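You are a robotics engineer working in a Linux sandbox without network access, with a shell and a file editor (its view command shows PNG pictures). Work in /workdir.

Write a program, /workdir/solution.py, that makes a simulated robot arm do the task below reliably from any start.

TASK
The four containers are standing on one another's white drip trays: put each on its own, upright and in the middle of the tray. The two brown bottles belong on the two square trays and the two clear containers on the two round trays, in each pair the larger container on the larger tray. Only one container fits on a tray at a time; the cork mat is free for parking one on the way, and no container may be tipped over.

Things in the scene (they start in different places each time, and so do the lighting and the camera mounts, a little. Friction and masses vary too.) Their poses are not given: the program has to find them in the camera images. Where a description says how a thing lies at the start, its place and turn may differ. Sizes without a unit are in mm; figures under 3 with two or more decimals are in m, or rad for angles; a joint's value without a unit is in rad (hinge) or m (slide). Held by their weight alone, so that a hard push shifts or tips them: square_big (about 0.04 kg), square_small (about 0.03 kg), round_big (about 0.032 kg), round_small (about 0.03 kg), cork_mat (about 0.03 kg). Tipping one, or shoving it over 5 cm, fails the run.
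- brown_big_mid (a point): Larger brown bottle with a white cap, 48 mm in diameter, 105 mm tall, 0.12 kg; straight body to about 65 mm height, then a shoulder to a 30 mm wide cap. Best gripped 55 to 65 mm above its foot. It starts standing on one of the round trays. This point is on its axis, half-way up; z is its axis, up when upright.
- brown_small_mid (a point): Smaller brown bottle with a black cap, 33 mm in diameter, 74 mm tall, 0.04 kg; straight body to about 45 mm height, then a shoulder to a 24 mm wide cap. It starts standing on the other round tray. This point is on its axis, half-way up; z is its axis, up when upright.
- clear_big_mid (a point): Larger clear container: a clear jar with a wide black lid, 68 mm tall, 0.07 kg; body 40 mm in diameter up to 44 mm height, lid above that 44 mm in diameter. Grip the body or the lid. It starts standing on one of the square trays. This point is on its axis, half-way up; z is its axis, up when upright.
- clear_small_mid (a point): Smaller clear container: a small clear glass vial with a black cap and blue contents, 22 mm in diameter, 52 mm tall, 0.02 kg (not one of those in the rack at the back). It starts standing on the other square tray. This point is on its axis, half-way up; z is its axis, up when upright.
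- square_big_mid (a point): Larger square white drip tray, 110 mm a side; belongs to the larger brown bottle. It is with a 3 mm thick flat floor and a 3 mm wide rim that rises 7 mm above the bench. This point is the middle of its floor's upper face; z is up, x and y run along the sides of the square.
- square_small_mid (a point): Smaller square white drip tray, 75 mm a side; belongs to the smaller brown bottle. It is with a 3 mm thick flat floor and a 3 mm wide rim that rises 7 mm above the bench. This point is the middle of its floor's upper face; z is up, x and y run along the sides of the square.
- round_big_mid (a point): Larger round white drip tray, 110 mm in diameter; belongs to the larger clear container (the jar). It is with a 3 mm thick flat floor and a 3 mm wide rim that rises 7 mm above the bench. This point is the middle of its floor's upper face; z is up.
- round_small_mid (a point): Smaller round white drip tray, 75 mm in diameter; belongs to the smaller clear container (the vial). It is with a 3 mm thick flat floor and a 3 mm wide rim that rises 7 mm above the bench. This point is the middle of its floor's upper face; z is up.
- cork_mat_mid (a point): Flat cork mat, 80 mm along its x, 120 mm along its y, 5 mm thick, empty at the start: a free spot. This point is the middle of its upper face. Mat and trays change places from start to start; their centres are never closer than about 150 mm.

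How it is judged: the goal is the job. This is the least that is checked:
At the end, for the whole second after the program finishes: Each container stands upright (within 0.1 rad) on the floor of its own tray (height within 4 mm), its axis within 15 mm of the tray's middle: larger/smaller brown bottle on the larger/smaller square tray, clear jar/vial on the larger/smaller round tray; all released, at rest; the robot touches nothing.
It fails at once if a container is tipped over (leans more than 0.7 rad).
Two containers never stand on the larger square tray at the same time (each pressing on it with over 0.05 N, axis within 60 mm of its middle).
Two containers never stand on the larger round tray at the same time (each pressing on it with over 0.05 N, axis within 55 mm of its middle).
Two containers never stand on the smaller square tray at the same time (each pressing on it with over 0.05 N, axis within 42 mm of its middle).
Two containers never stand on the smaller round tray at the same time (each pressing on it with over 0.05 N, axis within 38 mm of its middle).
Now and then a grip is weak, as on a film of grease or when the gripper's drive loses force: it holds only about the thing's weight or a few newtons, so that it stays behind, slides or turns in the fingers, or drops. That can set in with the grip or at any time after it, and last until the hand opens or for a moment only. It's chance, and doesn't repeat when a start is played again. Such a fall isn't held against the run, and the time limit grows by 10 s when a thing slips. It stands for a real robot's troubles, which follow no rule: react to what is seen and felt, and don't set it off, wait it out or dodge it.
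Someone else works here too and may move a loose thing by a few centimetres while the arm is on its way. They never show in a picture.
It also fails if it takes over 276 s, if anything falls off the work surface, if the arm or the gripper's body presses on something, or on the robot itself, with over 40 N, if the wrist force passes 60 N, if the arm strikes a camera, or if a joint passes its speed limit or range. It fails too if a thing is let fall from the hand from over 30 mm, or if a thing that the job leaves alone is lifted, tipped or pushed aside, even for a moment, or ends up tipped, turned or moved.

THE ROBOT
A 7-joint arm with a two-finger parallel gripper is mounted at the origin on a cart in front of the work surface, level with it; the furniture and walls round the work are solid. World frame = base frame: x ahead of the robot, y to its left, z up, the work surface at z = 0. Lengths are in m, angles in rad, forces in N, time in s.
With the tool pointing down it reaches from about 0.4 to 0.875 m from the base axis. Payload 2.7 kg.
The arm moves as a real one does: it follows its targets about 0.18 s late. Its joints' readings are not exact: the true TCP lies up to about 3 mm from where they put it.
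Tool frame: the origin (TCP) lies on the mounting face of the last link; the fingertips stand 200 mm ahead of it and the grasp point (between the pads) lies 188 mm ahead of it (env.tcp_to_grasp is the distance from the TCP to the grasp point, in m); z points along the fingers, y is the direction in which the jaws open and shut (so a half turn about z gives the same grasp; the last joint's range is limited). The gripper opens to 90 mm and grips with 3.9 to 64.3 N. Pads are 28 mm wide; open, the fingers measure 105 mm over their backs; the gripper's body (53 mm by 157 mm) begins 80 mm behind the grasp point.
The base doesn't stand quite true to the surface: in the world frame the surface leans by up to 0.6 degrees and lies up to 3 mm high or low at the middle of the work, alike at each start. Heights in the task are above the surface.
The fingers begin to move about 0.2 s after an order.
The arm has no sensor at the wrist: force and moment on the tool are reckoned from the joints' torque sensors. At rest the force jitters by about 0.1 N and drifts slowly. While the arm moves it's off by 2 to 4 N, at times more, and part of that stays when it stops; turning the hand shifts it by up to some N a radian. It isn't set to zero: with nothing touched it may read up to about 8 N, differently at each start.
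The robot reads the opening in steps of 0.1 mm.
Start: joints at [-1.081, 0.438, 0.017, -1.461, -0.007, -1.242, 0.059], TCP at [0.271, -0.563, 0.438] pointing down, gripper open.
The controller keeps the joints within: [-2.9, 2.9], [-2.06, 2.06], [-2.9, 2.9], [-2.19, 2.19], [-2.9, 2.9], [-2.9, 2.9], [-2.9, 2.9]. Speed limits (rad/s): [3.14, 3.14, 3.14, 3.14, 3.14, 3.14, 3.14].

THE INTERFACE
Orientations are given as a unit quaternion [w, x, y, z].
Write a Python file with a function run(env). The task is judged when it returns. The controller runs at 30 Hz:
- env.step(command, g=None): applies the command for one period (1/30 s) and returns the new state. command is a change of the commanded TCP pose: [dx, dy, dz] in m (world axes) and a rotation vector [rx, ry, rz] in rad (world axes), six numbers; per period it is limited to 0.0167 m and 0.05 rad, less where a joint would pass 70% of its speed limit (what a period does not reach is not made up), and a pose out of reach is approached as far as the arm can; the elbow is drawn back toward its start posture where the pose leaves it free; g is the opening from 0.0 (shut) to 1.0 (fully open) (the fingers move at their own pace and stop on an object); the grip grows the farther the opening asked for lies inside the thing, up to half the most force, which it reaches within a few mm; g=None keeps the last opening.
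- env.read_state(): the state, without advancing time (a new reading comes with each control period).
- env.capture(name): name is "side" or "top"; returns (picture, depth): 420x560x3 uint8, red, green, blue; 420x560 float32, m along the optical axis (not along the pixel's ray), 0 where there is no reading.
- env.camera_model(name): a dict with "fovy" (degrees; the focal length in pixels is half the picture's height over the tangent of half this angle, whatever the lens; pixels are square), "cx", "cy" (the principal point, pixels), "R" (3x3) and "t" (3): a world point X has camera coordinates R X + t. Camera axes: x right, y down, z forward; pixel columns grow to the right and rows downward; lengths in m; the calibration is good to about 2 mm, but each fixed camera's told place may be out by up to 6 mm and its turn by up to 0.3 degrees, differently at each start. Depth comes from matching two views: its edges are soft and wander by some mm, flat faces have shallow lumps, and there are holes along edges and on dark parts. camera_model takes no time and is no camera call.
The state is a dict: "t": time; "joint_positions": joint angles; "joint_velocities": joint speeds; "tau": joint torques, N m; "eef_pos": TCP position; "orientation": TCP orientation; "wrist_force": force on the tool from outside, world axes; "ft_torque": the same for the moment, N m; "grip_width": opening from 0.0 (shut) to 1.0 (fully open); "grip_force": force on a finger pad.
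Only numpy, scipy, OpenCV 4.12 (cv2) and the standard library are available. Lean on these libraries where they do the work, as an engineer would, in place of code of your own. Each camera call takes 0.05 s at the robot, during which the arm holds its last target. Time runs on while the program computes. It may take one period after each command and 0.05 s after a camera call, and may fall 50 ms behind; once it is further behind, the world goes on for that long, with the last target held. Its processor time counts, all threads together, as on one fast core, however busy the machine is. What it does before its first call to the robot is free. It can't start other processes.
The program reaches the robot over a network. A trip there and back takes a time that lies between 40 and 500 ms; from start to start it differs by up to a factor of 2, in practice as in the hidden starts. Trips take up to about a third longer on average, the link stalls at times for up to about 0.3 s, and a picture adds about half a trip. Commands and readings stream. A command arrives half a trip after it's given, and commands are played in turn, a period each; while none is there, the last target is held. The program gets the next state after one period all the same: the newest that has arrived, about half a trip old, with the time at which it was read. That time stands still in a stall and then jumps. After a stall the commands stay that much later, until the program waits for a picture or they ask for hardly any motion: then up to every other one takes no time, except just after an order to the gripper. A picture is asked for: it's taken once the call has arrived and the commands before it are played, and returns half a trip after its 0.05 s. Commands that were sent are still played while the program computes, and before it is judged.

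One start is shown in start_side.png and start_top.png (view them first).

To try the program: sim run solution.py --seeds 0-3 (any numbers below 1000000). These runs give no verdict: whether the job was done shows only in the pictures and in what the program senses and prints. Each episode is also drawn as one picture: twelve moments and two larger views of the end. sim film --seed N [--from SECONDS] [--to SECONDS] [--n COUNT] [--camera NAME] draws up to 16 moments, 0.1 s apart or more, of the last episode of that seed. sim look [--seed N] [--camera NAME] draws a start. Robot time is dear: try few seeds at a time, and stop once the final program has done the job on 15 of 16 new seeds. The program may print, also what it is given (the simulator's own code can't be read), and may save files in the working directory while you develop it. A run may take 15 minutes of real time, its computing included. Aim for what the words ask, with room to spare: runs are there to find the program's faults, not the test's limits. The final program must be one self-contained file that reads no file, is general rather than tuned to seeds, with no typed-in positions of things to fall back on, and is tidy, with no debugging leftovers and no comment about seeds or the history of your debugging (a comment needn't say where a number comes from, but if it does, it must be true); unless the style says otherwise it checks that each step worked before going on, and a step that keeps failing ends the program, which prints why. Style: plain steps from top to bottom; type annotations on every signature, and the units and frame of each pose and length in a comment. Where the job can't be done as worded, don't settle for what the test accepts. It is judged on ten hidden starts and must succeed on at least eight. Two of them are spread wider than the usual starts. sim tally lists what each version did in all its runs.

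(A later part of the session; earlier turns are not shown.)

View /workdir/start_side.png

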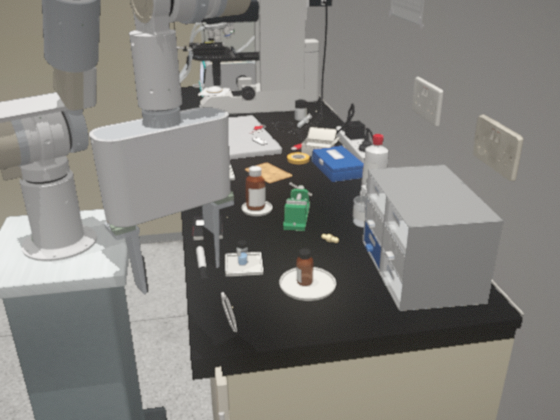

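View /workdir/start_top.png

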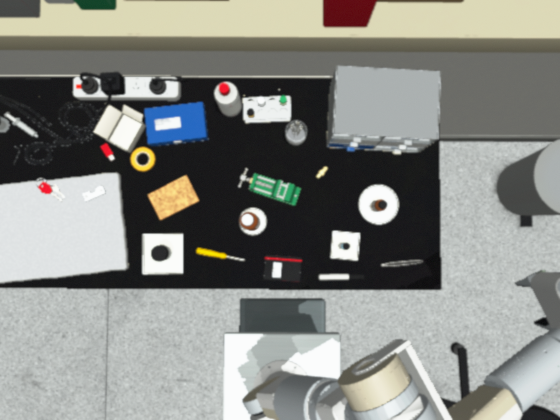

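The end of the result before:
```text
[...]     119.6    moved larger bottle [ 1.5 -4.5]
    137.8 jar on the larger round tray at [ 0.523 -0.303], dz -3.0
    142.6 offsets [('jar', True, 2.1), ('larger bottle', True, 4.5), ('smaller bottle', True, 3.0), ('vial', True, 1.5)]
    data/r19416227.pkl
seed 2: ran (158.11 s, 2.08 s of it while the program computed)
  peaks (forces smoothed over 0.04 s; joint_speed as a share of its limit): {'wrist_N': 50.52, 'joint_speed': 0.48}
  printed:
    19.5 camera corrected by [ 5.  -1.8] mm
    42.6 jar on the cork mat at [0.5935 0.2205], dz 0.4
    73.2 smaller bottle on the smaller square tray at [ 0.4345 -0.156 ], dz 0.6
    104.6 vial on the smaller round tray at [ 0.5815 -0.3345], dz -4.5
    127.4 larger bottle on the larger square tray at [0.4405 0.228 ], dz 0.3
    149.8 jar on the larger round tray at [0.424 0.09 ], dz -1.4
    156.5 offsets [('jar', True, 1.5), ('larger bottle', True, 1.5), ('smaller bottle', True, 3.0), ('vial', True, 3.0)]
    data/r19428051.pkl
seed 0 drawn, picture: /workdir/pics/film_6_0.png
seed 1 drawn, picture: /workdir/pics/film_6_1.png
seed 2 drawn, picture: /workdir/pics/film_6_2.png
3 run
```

```bash
cd /workdir; cat > lg.py <<'E'
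import pickle,sys,numpy as np
d=pickle.load(open(sys.argv[1],'rb'));a,b=float(sys.argv[2]),float(sys.argv[3]);k=int(sys.argv[4]) if len(sys.argv)>4 else 2
L=d['log'];P=L[0][2]['eef_pos']+np.cumsum([l[0][:3] for l in L],0)
for i,(p,(c,g,s)) in enumerate(zip(P,L)):
    if a<=s['t']<=b and (i%k==0 or g is not None): print(f"{s['t']:.2f} cmd {(1000*(p-[0,0,.1882])).round(1)} err {(1000*(s['eef_pos']-p)).round(1)} z {1000*(s['eef_pos'][2]-.1882):.1f} F {s['wrist_force'].round(1)} w {s['grip_width']*90:.1f} f {s['grip_force']:.1f} v {abs(s['joint_velocities']).max():.3f}",g if g is not None else '')
E
python3 lg.py data/r19484631.pkl 101 108 3; echo; python3 lg.py data/r19484631.pkl 112 119 4;  echo; python3 lg.py data/r19484631.pkl 28 33 4; python3 - <<'E'
import pickle,numpy as np
for f in ('19484631','19416227','19428051'):
    d=pickle.load(open(f'data/r{f}.pkl','rb'));L=d['log']
    print(len(L)/30,[round(s[2]['t'],1) for s in d['shots']])
    print([(round(l[2]['t'],1),round(l[2]['grip_width']*90,1),round(l[2]['grip_force'],1)) for l in L[::60] if l[2]['grip_force']>0])
E
```

View /workdir/pics/film_6_0.png

```text
101.06 cmd [625.  195.1  73.8] err [-0.  -0.1  5.9] z 79.8 F [ 5.8 -1.7 -3.2] w 43.0 f 32.1 v 0.015 
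101.15 cmd [625.  195.1  73. ] err [-0.  -0.1  5.9] z 79.0 F [ 6.7 -1.5 -4.2] w 43.0 f 32.2 v 0.014 
101.26 cmd [625.  195.1  72.2] err [-0.  -0.1  5.8] z 78.1 F [ 6.  -1.9 -3.7] w 43.0 f 32.2 v 0.014 
101.36 cmd [625.  195.1  71.4] err [-0.  -0.1  5.8] z 77.3 F [ 6.5 -1.3 -2.9] w 43.0 f 32.2 v 0.015 
101.45 cmd [625.  195.1  70.6] err [-0.  -0.1  5.9] z 76.5 F [ 6.6 -0.8 -2.4] w 43.0 f 32.1 v 0.014 
101.56 cmd [625.  195.1  69.8] err [-0.  -0.1  5.9] z 75.7 F [ 6.7 -1.  -3.2] w 43.0 f 32.1 v 0.013 
101.66 cmd [625.  195.1  69. ] err [-0.  -0.1  5.9] z 74.9 F [ 6.6 -0.7 -3.1] w 43.0 f 32.2 v 0.013 
101.76 cmd [625.  195.1  68.2] err [-0.  -0.1  5.9] z 74.1 F [ 6.4 -0.7 -4. ] w 43.0 f 32.1 v 0.014 
101.86 cmd [625.  195.1  67.4] err [-0.  -0.1  5.9] z 73.3 F [ 6.2 -1.1 -4. ] w 43.0 f 32.2 v 0.015 
101.96 cmd [625.  195.1  66.6] err [-0.  -0.1  5.9] z 72.5 F [ 5.5 -1.7 -3.9] w 43.0 f 32.1 v 0.016 
102.06 cmd [625.  195.1  65.8] err [-0.  -0.1  5.9] z 71.7 F [ 6.6 -1.1 -3.6] w 43.0 f 32.2 v 0.014 
102.16 cmd [625.  195.1  65. ] err [-0.  -0.1  5.9] z 70.9 F [ 5.3 -1.5 -3.3] w 43.0 f 32.1 v 0.015 
102.26 cmd [625.  195.1  64.2] err [-0.  -0.1  5.9] z 70.1 F [ 5.6 -1.1 -2.9] w 43.0 f 32.1 v 0.016 
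102.35 cmd [625.  195.1  63.4] err [-0.  -0.1  5.9] z 69.4 F [ 5.7 -1.6 -3.5] w 43.0 f 32.2 v 0.014 
102.46 cmd [625.  195.1  62.6] err [-0.  -0.1  5.9] z 68.5 F [ 5.9 -1.1 -3.6] w 43.0 f 32.1 v 0.016 
102.55 cmd [625.  195.1  61.8] err [-0.  -0.1  5.9] z 67.8 F [ 4.8 -1.8 -3.6] w 43.0 f 32.1 v 0.014 
102.66 cmd [625.  195.1  61. ] err [-0.  -0.1  5.9] z 66.9 F [ 5.  -1.8 -2.7] w 43.0 f 32.1 v 0.015 
102.75 cmd [625.  195.1  60.2] err [-0.  -0.1  5.9] z 66.2 F [ 5.2 -0.5 -3.3] w 43.0 f 32.2 v 0.014 
102.86 cmd [625.  195.1  59.4] err [-0.  -0.1  5.9] z 65.3 F [ 4.9 -1.1 -3. ] w 43.0 f 32.2 v 0.015 
102.96 cmd [625.  195.1  58.6] err [-0.  -0.1  5.9] z 64.5 F [ 5.2 -0.8 -2.4] w 43.0 f 32.2 v 0.013 
103.06 cmd [625.  195.1  57.8] err [-0.  -0.1  5.8] z 63.7 F [ 4.5 -2.1 -3.1] w 43.0 f 32.2 v 0.016 
103.16 cmd [625.  195.1  57. ] err [-0.  -0.1  5.9] z 62.9 F [ 4.7 -1.9 -3.7] w 43.0 f 32.1 v 0.015 
103.26 cmd [625.  195.1  56.2] err [-0.  -0.1  5.9] z 62.1 F [ 5.4 -1.9 -3.7] w 43.0 f 32.2 v 0.015 
103.36 cmd [625.  195.1  55.4] err [-0.  -0.1  5.9] z 61.3 F [ 4.8 -1.  -3.8] w 43.0 f 32.2 v 0.015 
103.46 cmd [625.  195.1  54.6] err [-0.  -0.1  5.8] z 60.5 F [ 5.5 -1.  -3.7] w 43.0 f 32.2 v 0.013 
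103.56 cmd [625.  195.1  53.8] err [-0.  -0.1  5.9] z 59.7 F [ 5.4 -1.  -3.6] w 43.0 f 32.2 v 0.012 
103.66 cmd [625.  195.1  53. ] err [-0.  -0.1  5.9] z 58.9 F [ 5.  -1.3 -3.7] w 43.0 f 32.2 v 0.013 
103.76 cmd [625.  195.1  52.2] err [-0.  -0.1  5.9] z 58.1 F [ 5.7 -1.3 -2.8] w 43.0 f 32.2 v 0.015 
103.86 cmd [625.  195.1  51.4] err [-0.  -0.1  5.9] z 57.3 F [ 5.1 -1.5 -2.5] w 43.0 f 32.1 v 0.015 
103.96 cmd [625.  195.1  50.6] err [-0.  -0.1  5.9] z 56.5 F [ 5.4 -1.7 -2.9] w 43.0 f 32.2 v 0.014 
104.05 cmd [625.  195.1  49.8] err [-0.  -0.1  5.9] z 55.8 F [ 6.1 -1.  -2.9] w 43.0 f 32.2 v 0.013 
104.16 cmd [625.  195.1  49. ] err [-0.  -0.1  5.9] z 54.9 F [ 6.4 -0.6 -3.7] w 43.0 f 32.2 v 0.014 
104.25 cmd [625.  195.1  48.2] err [-0.  -0.1  5.9] z 54.2 F [ 6.4 -1.  -3.6] w 43.0 f 32.1 v 0.012 
104.36 cmd [625.  195.1  47.4] err [-0.  -0.1  5.9] z 53.3 F [ 6.5 -1.3 -3.4] w 43.0 f 32.1 v 0.013 
104.46 cmd [625.  195.1  46.6] err [-0.  -0.1  5.8] z 52.5 F [ 6.6 -1.7 -3.9] w 43.0 f 32.2 v 0.016 
104.56 cmd [625.  195.1  45.8] err [-0.  -0.1  5.9] z 51.7 F [ 6.7 -1.8 -3. ] w 43.0 f 32.2 v 0.014 
104.66 cmd [625.  195.1  45. ] err [-0.  -0.1  5.9] z 50.9 F [ 6.6 -2.1 -4.2] w 43.0 f 32.1 v 0.014 
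104.75 cmd [625.  195.1  44.2] err [-0.  -0.1  5.9] z 50.2 F [ 5.7 -1.4 -3.3] w 43.0 f 32.1 v 0.017 
104.85 cmd [625.  195.1  43.4] err [-0.  -0.1  5.9] z 49.4 F [ 5.3 -1.7 -3.6] w 43.0 f 32.1 v 0.013 
104.96 cmd [625.  195.1  42.6] err [-0.  -0.1  5.9] z 48.5 F [ 5.4 -2.  -3.7] w 43.0 f 32.1 v 0.015 
105.06 cmd [625.  195.1  41.8] err [-0.  -0.1  5.9] z 47.7 F [ 5.3 -1.7 -3.2] w 43.0 f 32.1 v 0.014 
105.15 cmd [625.  195.1  41. ] err [-0.  -0.1  5.9] z 47.0 F [ 5.6 -1.6 -2.1] w 43.0 f 32.1 v 0.014 
105.26 cmd [625.  195.1  40.2] err [ 0.  -0.1  6.1] z 46.3 F [ 4.7 -2.2  3.5] w 43.0 f 32.1 v 0.004 
105.36 cmd [625.  195.1  43.6] err [ 0.1 -0.1  2.7] z 46.3 F [ 4.3 -2.1  6. ] w 43.0 f 32.1 v 0.010 
105.45 cmd [625.  195.1  45.4] err [ 0.1 -0.1  0.8] z 46.2 F [ 3.4 -2.6  8.8] w 43.0 f 32.1 v 0.005 
105.55 cmd [625.  195.1  45.4] err [ 0.2 -0.1  0.8] z 46.2 F [ 2.4 -2.9 12.8] w 43.0 f 32.1 v 0.005 
105.66 cmd [625.  195.1  45.4] err [ 0.4 -0.   0.8] z 46.2 F [ 2.  -2.1 16.7] w 43.0 f 32.1 v 0.002 
105.75 cmd [625.  195.1  45.4] err [ 0.4 -0.   0.8] z 46.2 F [ 1.  -1.8 19.7] w 43.0 f 32.1 v 0.005 
105.86 cmd [625.  195.1  45.4] err [ 0.5 -0.   0.7] z 46.1 F [ 0.8 -1.9 20.7] w 43.0 f 32.1 v 0.002 
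105.95 cmd [625.  195.1  45.4] err [ 0.5 -0.   0.7] z 46.2 F [ 0.9 -1.9 20.8] w 43.0 f 32.1 v 0.001 
106.05 cmd [625.  195.1  45.4] err [ 0.5 -0.   0.7] z 46.1 F [ 0.8 -1.8 20.8] w 43.0 f 32.1 v 0.001 
106.16 cmd [625.  195.1  45.4] err [ 0.5 -0.   0.7] z 46.1 F [ 0.8 -1.8 20.7] w 43.0 f 32.1 v 0.002 
106.25 cmd [625.  195.1  45.4] err [ 0.4 -0.   0.7] z 46.1 F [ 0.8 -1.8 20.8] w 43.0 f 32.1 v 0.002 
106.36 cmd [625.  195.1  45.4] err [ 0.5 -0.   0.7] z 46.1 F [ 0.8 -1.8 20.8] w 43.0 f 32.1 v 0.002 
106.46 cmd [625.  195.1  45.4] err [ 0.5 -0.   0.7] z 46.1 F [ 0.7 -1.9 20.8] w 43.0 f 32.1 v 0.002 1.0
106.55 cmd [625.  195.1  45.4] err [ 0.5 -0.   0.7] z 46.2 F [ 0.2 -1.1 20.7] w 43.0 f 32.1 v 0.005 
106.66 cmd [625.  195.1  45.4] err [ 0.5 -0.   0.7] z 46.1 F [-0.1 -0.9 20.8] w 43.0 f 32.1 v 0.001 
106.76 cmd [625.  195.1  45.4] err [ 0.5 -0.   0.7] z 46.1 F [ 0.  -0.9 20.8] w 43.0 f 32.1 v 0.001 
106.86 cmd [625.  195.1  45.4] err [ 0.5 -0.   0.7] z 46.2 F [-0.  -0.9 20.8] w 43.0 f 32.1 v 0.001 
106.96 cmd [625.  195.1  45.4] err [ 0.5 -0.   0.7] z 46.1 F [-0.  -0.9 20.9] w 43.0 f 32.1 v 0.001 
107.06 cmd [625.  195.1  45.4] err [ 0.5 -0.   0.7] z 46.1 F [ 0.  -0.9 20.8] w 43.0 f 32.1 v 0.002 
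107.16 cmd [625.  195.1  45.4] err [ 0.3 -0.   0.1] z 45.5 F [ 6.3 -1.5 -2.1] w 48.8 f 0.0 v 0.014 
107.26 cmd [625.  195.1  45.4] err [ 0.2  0.1 -0. ] z 45.4 F [ 6.6 -1.8 -3.2] w 60.0 f 0.0 v 0.005 
107.36 cmd [625.  195.1  45.4] err [0.3 0.  0. ] z 45.4 F [ 6.4 -1.7 -3.1] w 71.9 f 0.0 v 0.002 
107.46 cmd [625.  195.1  45.4] err [ 0.3 -0.  -0. ] z 45.4 F [ 6.  -1.4 -2.9] w 83.9 f 0.0 v 0.002 
107.56 cmd [625.  195.1  46.4] err [ 0.3 -0.  -1. ] z 45.4 F [ 5.9 -1.5 -2.4] w 89.2 f 0.0 v 0.001 
107.66 cmd [625.  195.1  51.4] err [ 0.2 -0.1 -6. ] z 45.4 F [ 4.9 -1.  -2.6] w 89.9 f 0.0 v 0.020 
107.76 cmd [625.  195.1  60.2] err [  0.1  -0.2 -14.8] z 45.4 F [ 5.1 -1.2 -2.8] w 89.9 f 0.0 v 0.004 
107.86 cmd [625.  195.1  72. ] err [  0.   -0.2 -26.6] z 45.4 F [ 5.1 -1.4 -2.6] w 89.9 f 0.0 v 0.003 
107.95 cmd [625.  195.1  85.9] err [ -0.   -0.2 -40.5] z 45.4 F [ 5.4 -1.7 -2.3] w 89.9 f 0.0 v 0.010 

112.03 cmd [463.  283.6 146.1] err [ 1.  -2.5  1.2] z 147.3 F [ 3.6  1.6 -3.7] w 89.9 f 0.0 v 0.038 
112.17 cmd [463.  283.6 146.1] err [ 0.3 -2.2  1.2] z 147.3 F [ 4.   1.8 -2.8] w 89.9 f 0.0 v 0.039 
112.30 cmd [463.  283.6 146.1] err [-0.4 -1.6  1.3] z 147.4 F [ 4.1  1.4 -2.1] w 89.9 f 0.0 v 0.038 
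112.44 cmd [463.  283.6 146.1] err [-1.1 -1.2  1.4] z 147.5 F [ 3.7  1.4 -3.6] w 89.9 f 0.0 v 0.032 
112.58 cmd [463.  283.6 146.1] err [-1.3 -1.   1.7] z 147.8 F [ 4.3  0.9 -3.4] w 89.9 f 0.0 v 0.030 
112.71 cmd [463.  283.6 146.1] err [-0.6 -0.5  2. ] z 148.1 F [ 3.1  0.7 -3.5] w 89.9 f 0.0 v 0.029 
112.84 cmd [463.  283.6 146.1] err [-0.3 -0.2  1.4] z 147.5 F [ 3.2  1.1 -3.8] w 89.9 f 0.0 v 0.027 
112.97 cmd [463.  283.6 146.1] err [-0.1 -0.1  1. ] z 147.1 F [ 3.5  1.6 -3.2] w 89.9 f 0.0 v 0.024 
113.10 cmd [463.  283.6 146.1] err [-0.  -0.1  0.9] z 147.0 F [ 3.5  1.6 -2.8] w 89.9 f 0.0 v 0.025 
113.24 cmd [462.9 283.5 146.1] err [0.1 0.  0.9] z 147.0 F [ 3.7  1.5 -2.9] w 89.9 f 0.0 v 0.024 
113.38 cmd [462.9 283.5 146.1] err [0.2 0.  0.9] z 147.0 F [ 3.6  1.2 -3. ] w 89.9 f 0.0 v 0.022 
113.50 cmd [462.9 283.5 146.1] err [0.2 0.  0.9] z 147.0 F [ 3.7  1.1 -2.9] w 89.9 f 0.0 v 0.021 
113.64 cmd [462.9 283.5 146.1] err [0.2 0.1 0.9] z 147.0 F [ 3.7  1.2 -2.9] w 89.9 f 0.0 v 0.020 
113.78 cmd [462.9 283.5 145.6] err [0.1 0.  1.4] z 147.0 F [ 3.5  1.3 -2.7] w 89.9 f 0.0 v 0.018 
113.91 cmd [462.9 283.5 141.6] err [ 0.1 -0.   5.4] z 147.0 F [ 3.8  1.1 -2.7] w 89.9 f 0.0 v 0.018 
114.04 cmd [462.9 283.5 134. ] err [ 0.1 -0.  13.1] z 147.0 F [ 3.7  1.1 -2.7] w 89.9 f 0.0 v 0.018 
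114.17 cmd [462.9 283.5 123.4] err [ 0.1  0.  23.6] z 147.0 F [ 3.7  1.  -2.8] w 89.9 f 0.0 v 0.018 
114.31 cmd [462.9 283.5 110.9] err [ 0.1 -0.  36. ] z 146.9 F [ 3.6  1.  -2.3] w 89.9 f 0.0 v 0.016 
114.44 cmd [462.9 283.5  97.6] err [ 0.1  0.  47.9] z 145.6 F [ 3.1  1.5 -2.7] w 89.9 f 0.0 v 0.035 
114.58 cmd [462.9 283.5  84.8] err [ 1.6  1.1 57. ] z 141.8 F [ 3.6  1.4 -2.5] w 89.9 f 0.0 v 0.138 
114.71 cmd [462.9 283.5  73.7] err [ 1.3  0.9 58.9] z 132.6 F [ 3.8  1.3 -2.4] w 89.9 f 0.0 v 0.168 
114.84 cmd [462.9 283.5  65.2] err [ 0.6  0.3 55.1] z 120.3 F [ 3.2  1.5 -2.3] w 89.9 f 0.0 v 0.202 
114.97 cmd [462.9 283.5  60.3] err [ 0.3  0.1 46.9] z 107.2 F [ 2.9  0.8 -2.9] w 89.9 f 0.0 v 0.213 
115.10 cmd [462.9 283.5  59.1] err [ 0.1  0.  35.7] z 94.8 F [ 2.6  1.6 -2.8] w 89.9 f 0.0 v 0.209 
115.24 cmd [462.9 283.5  59.1] err [ 0.  -0.  22.7] z 81.8 F [ 4.   0.  -2.6] w 89.9 f 0.0 v 0.180 
115.38 cmd [462.9 283.5  59.1] err [-0.  -0.1 12.5] z 71.6 F [ 4.1  0.5 -2.9] w 89.9 f 0.0 v 0.139 
115.50 cmd [462.9 283.5  59.1] err [-0.  -0.1  5.7] z 64.9 F [ 4.3  1.2 -2.1] w 89.9 f 0.0 v 0.087 
115.64 cmd [462.9 283.5  59.1] err [-0.  -0.1  1.9] z 61.0 F [ 4.6  1.1 -3.1] w 89.9 f 0.0 v 0.030 
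115.74 cmd [462.9 283.5  59.1] err [-0.  -0.1  1.2] z 60.3 F [ 4.7  0.4 -2.9] w 89.9 f 0.0 v 0.010 0.0
115.78 cmd [462.9 283.5  59.1] err [-0.  -0.1  1.2] z 60.3 F [ 4.7  0.1 -2.8] w 89.9 f 0.0 v 0.010 
115.91 cmd [462.9 283.5  59.1] err [-0.  -0.1  1.1] z 60.2 F [ 4.4  0.4 -2.9] w 89.9 f 0.0 v 0.009 
116.04 cmd [462.9 283.5  59.1] err [-0.1 -0.2  0.9] z 60.1 F [ 4.3  0.4 -3.1] w 89.9 f 0.0 v 0.009 
116.17 cmd [462.9 283.5  59.1] err [-0.2 -0.2  0.8] z 59.9 F [ 4.5  0.4 -3. ] w 89.9 f 0.0 v 0.009 
116.30 cmd [462.9 283.5  59.1] err [-0.3 -0.3  0.7] z 59.8 F [ 4.1  0.  -3.2] w 89.9 f 0.0 v 0.010 
116.44 cmd [462.9 283.5  59.1] err [-0.4 -0.3  0.6] z 59.7 F [ 3.7 -0.1 -3. ] w 84.3 f 0.0 v 0.008 
116.58 cmd [462.9 283.5  59.1] err [-0.5 -0.4  0.5] z 59.6 F [ 3.4  0.1 -2.7] w 69.1 f 0.0 v 0.007 
116.70 cmd [462.9 283.5  59.1] err [-0.5 -0.4  0.4] z 59.6 F [ 3.2  0.5 -2.6] w 54.0 f 0.0 v 0.007 
116.83 cmd [462.9 283.5  59.1] err [-0.6 -0.4  0.5] z 59.6 F [ 3.6  0.9 -2.5] w 47.1 f 31.8 v 0.009 
116.97 cmd [462.9 283.5  59.1] err [-0.6 -0.5  0.5] z 59.6 F [ 3.4  1.1 -2.7] w 46.3 f 11.9 v 0.006 
117.01 cmd [462.9 283.5  59.1] err [-0.7 -0.6  0.5] z 59.6 F [ 3.3  1.3 -2.8] w 46.4 f 10.1 v 0.006 1.0
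117.11 cmd [462.9 283.5  59.1] err [-0.8 -0.5  0.5] z 59.6 F [ 3.3  1.5 -2.8] w 46.4 f 9.6 v 0.012 
117.23 cmd [462.9 283.5  59.1] err [-0.8 -0.6  0.3] z 59.5 F [ 3.1  1.5 -1.9] w 46.4 f 9.6 v 0.008 
117.38 cmd [462.9 283.5  59.1] err [-0.4 -0.3  0.4] z 59.5 F [ 3.4  0.7 -2.8] w 46.4 f 9.6 v 0.008 
117.50 cmd [462.9 283.5  59.1] err [-0.2 -0.2  0.5] z 59.6 F [ 3.5 -0.  -3.7] w 46.4 f 9.6 v 0.006 
117.64 cmd [462.9 283.5  59.1] err [-0.1 -0.2  0.6] z 59.8 F [ 3.6  0.8 -3.1] w 46.6 f 2.5 v 0.005 
117.77 cmd [462.9 283.5  59.1] err [ 0.1 -0.1  0.8] z 60.0 F [ 3.8  0.7 -2.5] w 57.6 f 0.0 v 0.006 
117.91 cmd [462.9 283.5  59.1] err [ 0.1 -0.   0.9] z 60.0 F [ 3.9  0.8 -2.4] w 74.4 f 0.0 v 0.006 
118.03 cmd [462.9 283.5  59.6] err [ 0.1 -0.   0.4] z 60.0 F [ 4.1  1.2 -2.3] w 87.6 f 0.0 v 0.006 
118.17 cmd [462.9 283.5  70.7] err [  0.1  -0.  -10.6] z 60.1 F [ 4.1  1.4 -2.2] w 89.8 f 0.0 v 0.004 
118.31 cmd [462.9 283.5  92.9] err [  0.1  -0.  -32.8] z 60.2 F [ 4.   1.6 -2.8] w 89.9 f 0.0 v 0.004 
118.44 cmd [462.9 283.5 118.5] err [  0.1  -0.  -58.3] z 60.2 F [ 3.8  1.5 -2.9] w 89.9 f 0.0 v 0.003 
118.58 cmd [462.9 283.5 138.6] err [  0.1  -0.  -78.3] z 60.3 F [ 4.1  1.4 -2.7] w 89.9 f 0.0 v 0.005 
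118.71 cmd [462.9 283.5 146.1] err [ -0.1  -0.1 -84.8] z 61.3 F [ 4.7  1.4 -4. ] w 89.9 f 0.0 v 0.158 
118.83 cmd [471.4 281.  146.1] err [ -8.7   2.4 -73.2] z 72.9 F [ 2.7  0.2 -4.2] w 89.9 f 0.0 v 0.306 
118.97 cmd [494.9 274.  146.1] err [-31.9   9.9 -48. ] z 98.2 F [ 4.   2.  -3.1] w 89.9 f 0.0 v 0.383 

28.02 cmd [436.   75.1 146.1] err [ -0.3   0.3 -57.9] z 88.2 F [ 4.3  0.6 -3.8] w 42.8 f 32.1 v 0.287 
28.16 cmd [436.   75.1 146.1] err [ -0.1   0.1 -41.8] z 104.3 F [ 3.8  0.8 -4.4] w 42.8 f 32.1 v 0.289 
28.28 cmd [436.   75.1 146.1] err [  0.    0.2 -27.7] z 118.4 F [ 3.8  1.5 -4. ] w 42.8 f 32.2 v 0.263 
28.43 cmd [436.   75.1 146.1] err [  0.1   0.1 -14.2] z 131.9 F [ 3.6  1.3 -2.8] w 42.8 f 32.1 v 0.206 
28.56 cmd [436.   75.1 146.1] err [ 0.1  0.1 -5.2] z 140.9 F [ 4.   0.8 -3.9] w 42.8 f 32.2 v 0.133 
28.69 cmd [436.   75.1 146.1] err [ 0.1 -0.  -0.5] z 145.6 F [ 4.   2.1 -4.1] w 42.8 f 32.1 v 0.050 
28.82 cmd [436.   74.9 146.1] err [-0.1  0.1  0.5] z 146.6 F [ 3.1  2.2 -4.2] w 42.8 f 32.1 v 0.010 
28.96 cmd [437.6  70.  146.1] err [-1.7  5.1  0.6] z 146.7 F [ 3.1  1.7 -3.9] w 42.8 f 32.2 v 0.001 
29.09 cmd [441.3  58.6 146.1] err [-5.4 16.5  0.7] z 146.8 F [ 3.2  1.4 -4. ] w 42.8 f 32.1 v 0.002 
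29.22 cmd [446.9  41.  146.1] err [-11.   34.    0.8] z 146.9 F [ 3.1  1.2 -4.1] w 42.8 f 32.2 v 0.002 
29.35 cmd [454.3  17.9 146.1] err [-18.4  57.1   0.9] z 147.0 F [ 3.3  1.2 -3.9] w 42.8 f 32.1 v 0.001 
29.49 cmd [463.3 -10.1 146.1] err [-27.1  84.8   1. ] z 147.1 F [ 3.   1.  -3.9] w 42.8 f 32.2 v 0.091 
29.62 cmd [473.5 -42.1 146.1] err [-35.  110.6   2.4] z 148.5 F [ 4.   1.7 -4.7] w 42.8 f 32.1 v 0.200 
29.75 cmd [484.7 -77.1 146.1] err [-42.3 132.    3.9] z 150.0 F [ 2.6  1.7 -3.3] w 42.8 f 32.2 v 0.307 
29.89 cmd [ 496.6 -114.2  146.1] err [-47.6 148.4   3.7] z 149.8 F [ 2.3  2.4 -4.4] w 42.8 f 32.1 v 0.411 
30.02 cmd [ 508.8 -152.1  146.1] err [-52.5 163.7   3.6] z 149.8 F [ 3.4  1.4 -3.9] w 42.8 f 32.2 v 0.487 
30.15 cmd [ 520.8 -189.7  146.1] err [-55.3 172.8   3.7] z 149.8 F [ 3.   1.7 -4.4] w 42.8 f 32.1 v 0.544 
30.15 cmd [ 532.4 -225.9  146.1] err [-66.9 209.    3.7] z 149.8 F [ 3.   1.7 -4.4] w 42.8 f 32.1 v 0.544 
30.42 cmd [ 543.2 -259.6  146.1] err [-55.9 175.    3.9] z 150.0 F [ 3.5  0.6 -3.3] w 42.8 f 32.1 v 0.562 
30.56 cmd [ 552.8 -289.7  146.1] err [-54.5 169.2   4. ] z 150.1 F [ 4.  -1.4 -3.8] w 42.8 f 32.1 v 0.335 
30.69 cmd [ 561.  -315.4  146.1] err [-59.  179.7   3.2] z 149.3 F [ 3.1  2.9 -3.4] w 42.8 f 32.1 v 0.291 
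30.82 cmd [ 567.6 -335.8  146.1] err [-57.6 171.5   3.5] z 149.6 F [ 2.9  1.4 -2.4] w 42.8 f 32.2 v 0.482 
30.96 cmd [ 572.2 -350.3  146.1] err [-51.2 150.    3.7] z 149.8 F [ 2.9  0.8 -4.2] w 42.8 f 32.2 v 0.505 
31.09 cmd [ 574.9 -358.5  146.1] err [-42.8 123.    3.7] z 149.8 F [ 2.9  1.2 -3.1] w 42.8 f 32.1 v 0.468 
31.23 cmd [ 575.5 -360.4  146.1] err [-33.1  92.2   3.5] z 149.6 F [ 4.1  0.4 -4.4] w 42.8 f 32.1 v 0.457 
31.36 cmd [ 575.5 -360.4  146.1] err [-23.9  63.5   3.4] z 149.5 F [ 3.6  1.7 -4.1] w 42.8 f 32.1 v 0.420 
32.48 cmd [ 575.5 -360.4  150.7] err [ 0.   0.  -3.9] z 146.8 F [ 3.1  1.5 -3.5] w 42.8 f 32.1 v 0.002 
32.61 cmd [ 575.5 -360.4  163.9] err [ -0.    0.  -17.1] z 146.8 F [ 3.2  1.  -3.5] w 42.8 f 32.1 v 0.002 
32.75 cmd [ 575.5 -360.3  168.5] err [ -0.   -0.1 -21.7] z 146.8 F [ 3.2  1.1 -3. ] w 42.8 f 32.2 v 0.002 
32.88 cmd [ 575.5 -358.4  168.5] err [ -0.   -2.  -21.7] z 146.8 F [ 2.8  1.  -3. ] w 42.8 f 32.1 v 0.002 
221.13333333333333 [0.5, 7.8, 14.7, 19.6, 21.7, 32.3, 52.6, 65.1, 79.8, 93.8, 110.6, 120.5, 128.8, 137.2, 151.5, 164.3, 182.0, 194.7, 210.0, 223.0, 239.2]
[(28.2, 42.8, 32.1), (30.1, 42.8, 32.1), (33.1, 42.8, 32.2), (35.1, 42.8, 32.1), (37.1, 42.8, 32.2), (39.1, 42.8, 32.1), (41.1, 42.8, 32.1), (43.1, 42.8, 32.1), (45.1, 42.8, 32.1), (47.1, 42.8, 32.1), (62.1, 32.4, 31.8), (64.1, 32.4, 31.8), (66.9, 32.4, 31.8), (68.9, 32.4, 31.8), (70.9, 32.4, 31.8), (72.9, 32.4, 32.3), (88.1, 43.0, 32.2), (90.1, 43.0, 32.2), (92.1, 43.0, 32.1), (95.0, 43.0, 32.1), (97.0, 43.0, 32.2), (99.0, 43.0, 32.2), (101.0, 43.0, 32.2), (103.0, 43.0, 32.2), (105.0, 43.0, 32.1), (107.0, 43.0, 32.1), (135.5, 42.8, 32.1), (138.3, 42.8, 32.1), (140.3, 42.8, 32.1), (142.3, 42.8, 32.1), (144.3, 42.8, 32.2), (146.3, 42.8, 32.1), (159.2, 46.7, 31.5), (161.2, 46.7, 31.5), (163.2, 46.7, 31.5), (166.0, 46.7, 31.5), (168.0, 46.7, 31.5), (170.0, 46.7, 31.5), (172.0, 46.7, 31.5), (174.0, 46.7, 31.5), (176.0, 46.7, 31.5), (178.0, 46.7, 31.8), (190.8, 21.0, 32.1), (192.8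, 21.0, 32.1), (195.7, 21.0, 32.1), (197.7, 21.0, 32.1), (199.7, 21.0, 32.1), (201.7, 21.0, 32.2), (203.7, 21.1, 32.2), (218.6, 46.7, 31.6), (220.6, 46.7, 31.5), (223.4, 46.7, 31.5), (225.4, 46.7, 31.5), (227.4, 46.7, 31.5), (229.4, 46.7, 31.5), (231.4, 46.7, 31.5), (233.4, 46.6, 31.8)]
132.23333333333332 [0.4, 7.6, 14.1, 18.7, 20.7, 28.6, 44.5, 54.9, 67.3, 79.3, 96.0, 107.9, 119.5, 128.4, 142.5]
[(25.5, 42.9, 32.2), (27.5, 42.9, 32.2), (30.2, 42.9, 32.2), (32.2, 42.9, 32.2), (34.2, 42.9, 32.1), (36.2, 42.9, 32.1), (38.2, 42.9, 32.2), (52.9, 31.9, 32.1), (55.6, 31.9, 32.1), (57.6, 31.9, 32.1), (59.6, 31.9, 32.1), (61.6, 31.9, 32.1), (76.3, 21.0, 32.1), (78.3, 21.0, 32.1), (81.0, 21.0, 32.1), (83.0, 21.0, 32.1), (85.0, 21.0, 32.1), (87.0, 21.0, 32.1), (89.0, 21.0, 32.3), (103.7, 47.7, 31.5), (105.7, 47.7, 31.5), (108.4, 47.7, 31.5), (110.4, 47.7, 31.5), (112.4, 47.7, 31.5), (114.4, 47.7, 31.5), (125.1, 42.9, 32.1), (127.1, 42.9, 32.1), (129.8, 42.9, 32.2), (131.7, 42.9, 32.2), (133.8, 42.9, 32.2), (135.7, 42.9, 32.2), (137.7, 42.9, 32.1)]
144.63333333333333 [0.5, 7.7, 14.7, 19.5, 21.8, 33.6, 49.4, 64.3, 78.5, 91.0, 111.1, 119.6, 131.2, 139.9, 156.4]
[(27.9, 42.9, 32.2), (29.9, 42.9, 32.2), (31.9, 42.9, 32.1), (34.7, 42.9, 32.1), (36.7, 42.9, 32.1), (38.7, 42.9, 32.1), (40.7, 42.9, 32.1), (42.7, 42.9, 32.1), (59.5, 32.1, 32.1), (61.5, 32.1, 32.1), (63.5, 32.1, 32.1), (66.3, 32.1, 32.1), (68.3, 32.1, 32.1), (70.3, 32.1, 32.1), (72.3, 32.1, 32.3), (85.1, 21.2, 32.1), (87.1, 21.2, 32.1), (89.1, 21.2, 32.1), (91.9, 21.2, 32.1), (93.9, 21.2, 32.1), (95.9, 21.2, 32.1), (97.9, 21.2, 32.1), (99.9, 21.2, 32.1), (101.9, 21.2, 32.2), (103.9, 21.2, 32.2), (116.7, 46.8, 32.0), (118.7, 46.8, 32.0), (121.5, 46.8, 32.0), (123.5, 46.8, 32.0), (125.5, 46.8, 32.0), (127.5, 46.8, 32.2), (136.3, 42.9, 32.2), (138.3, 42.9, 32.1), (141.1, 42.9, 32.1), (143.1, 42.9, 32.1), (145.1, 42.9, 32.2), (147.1, 42.9, 32.2), (149.1, 42.9, 32.1)]
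```

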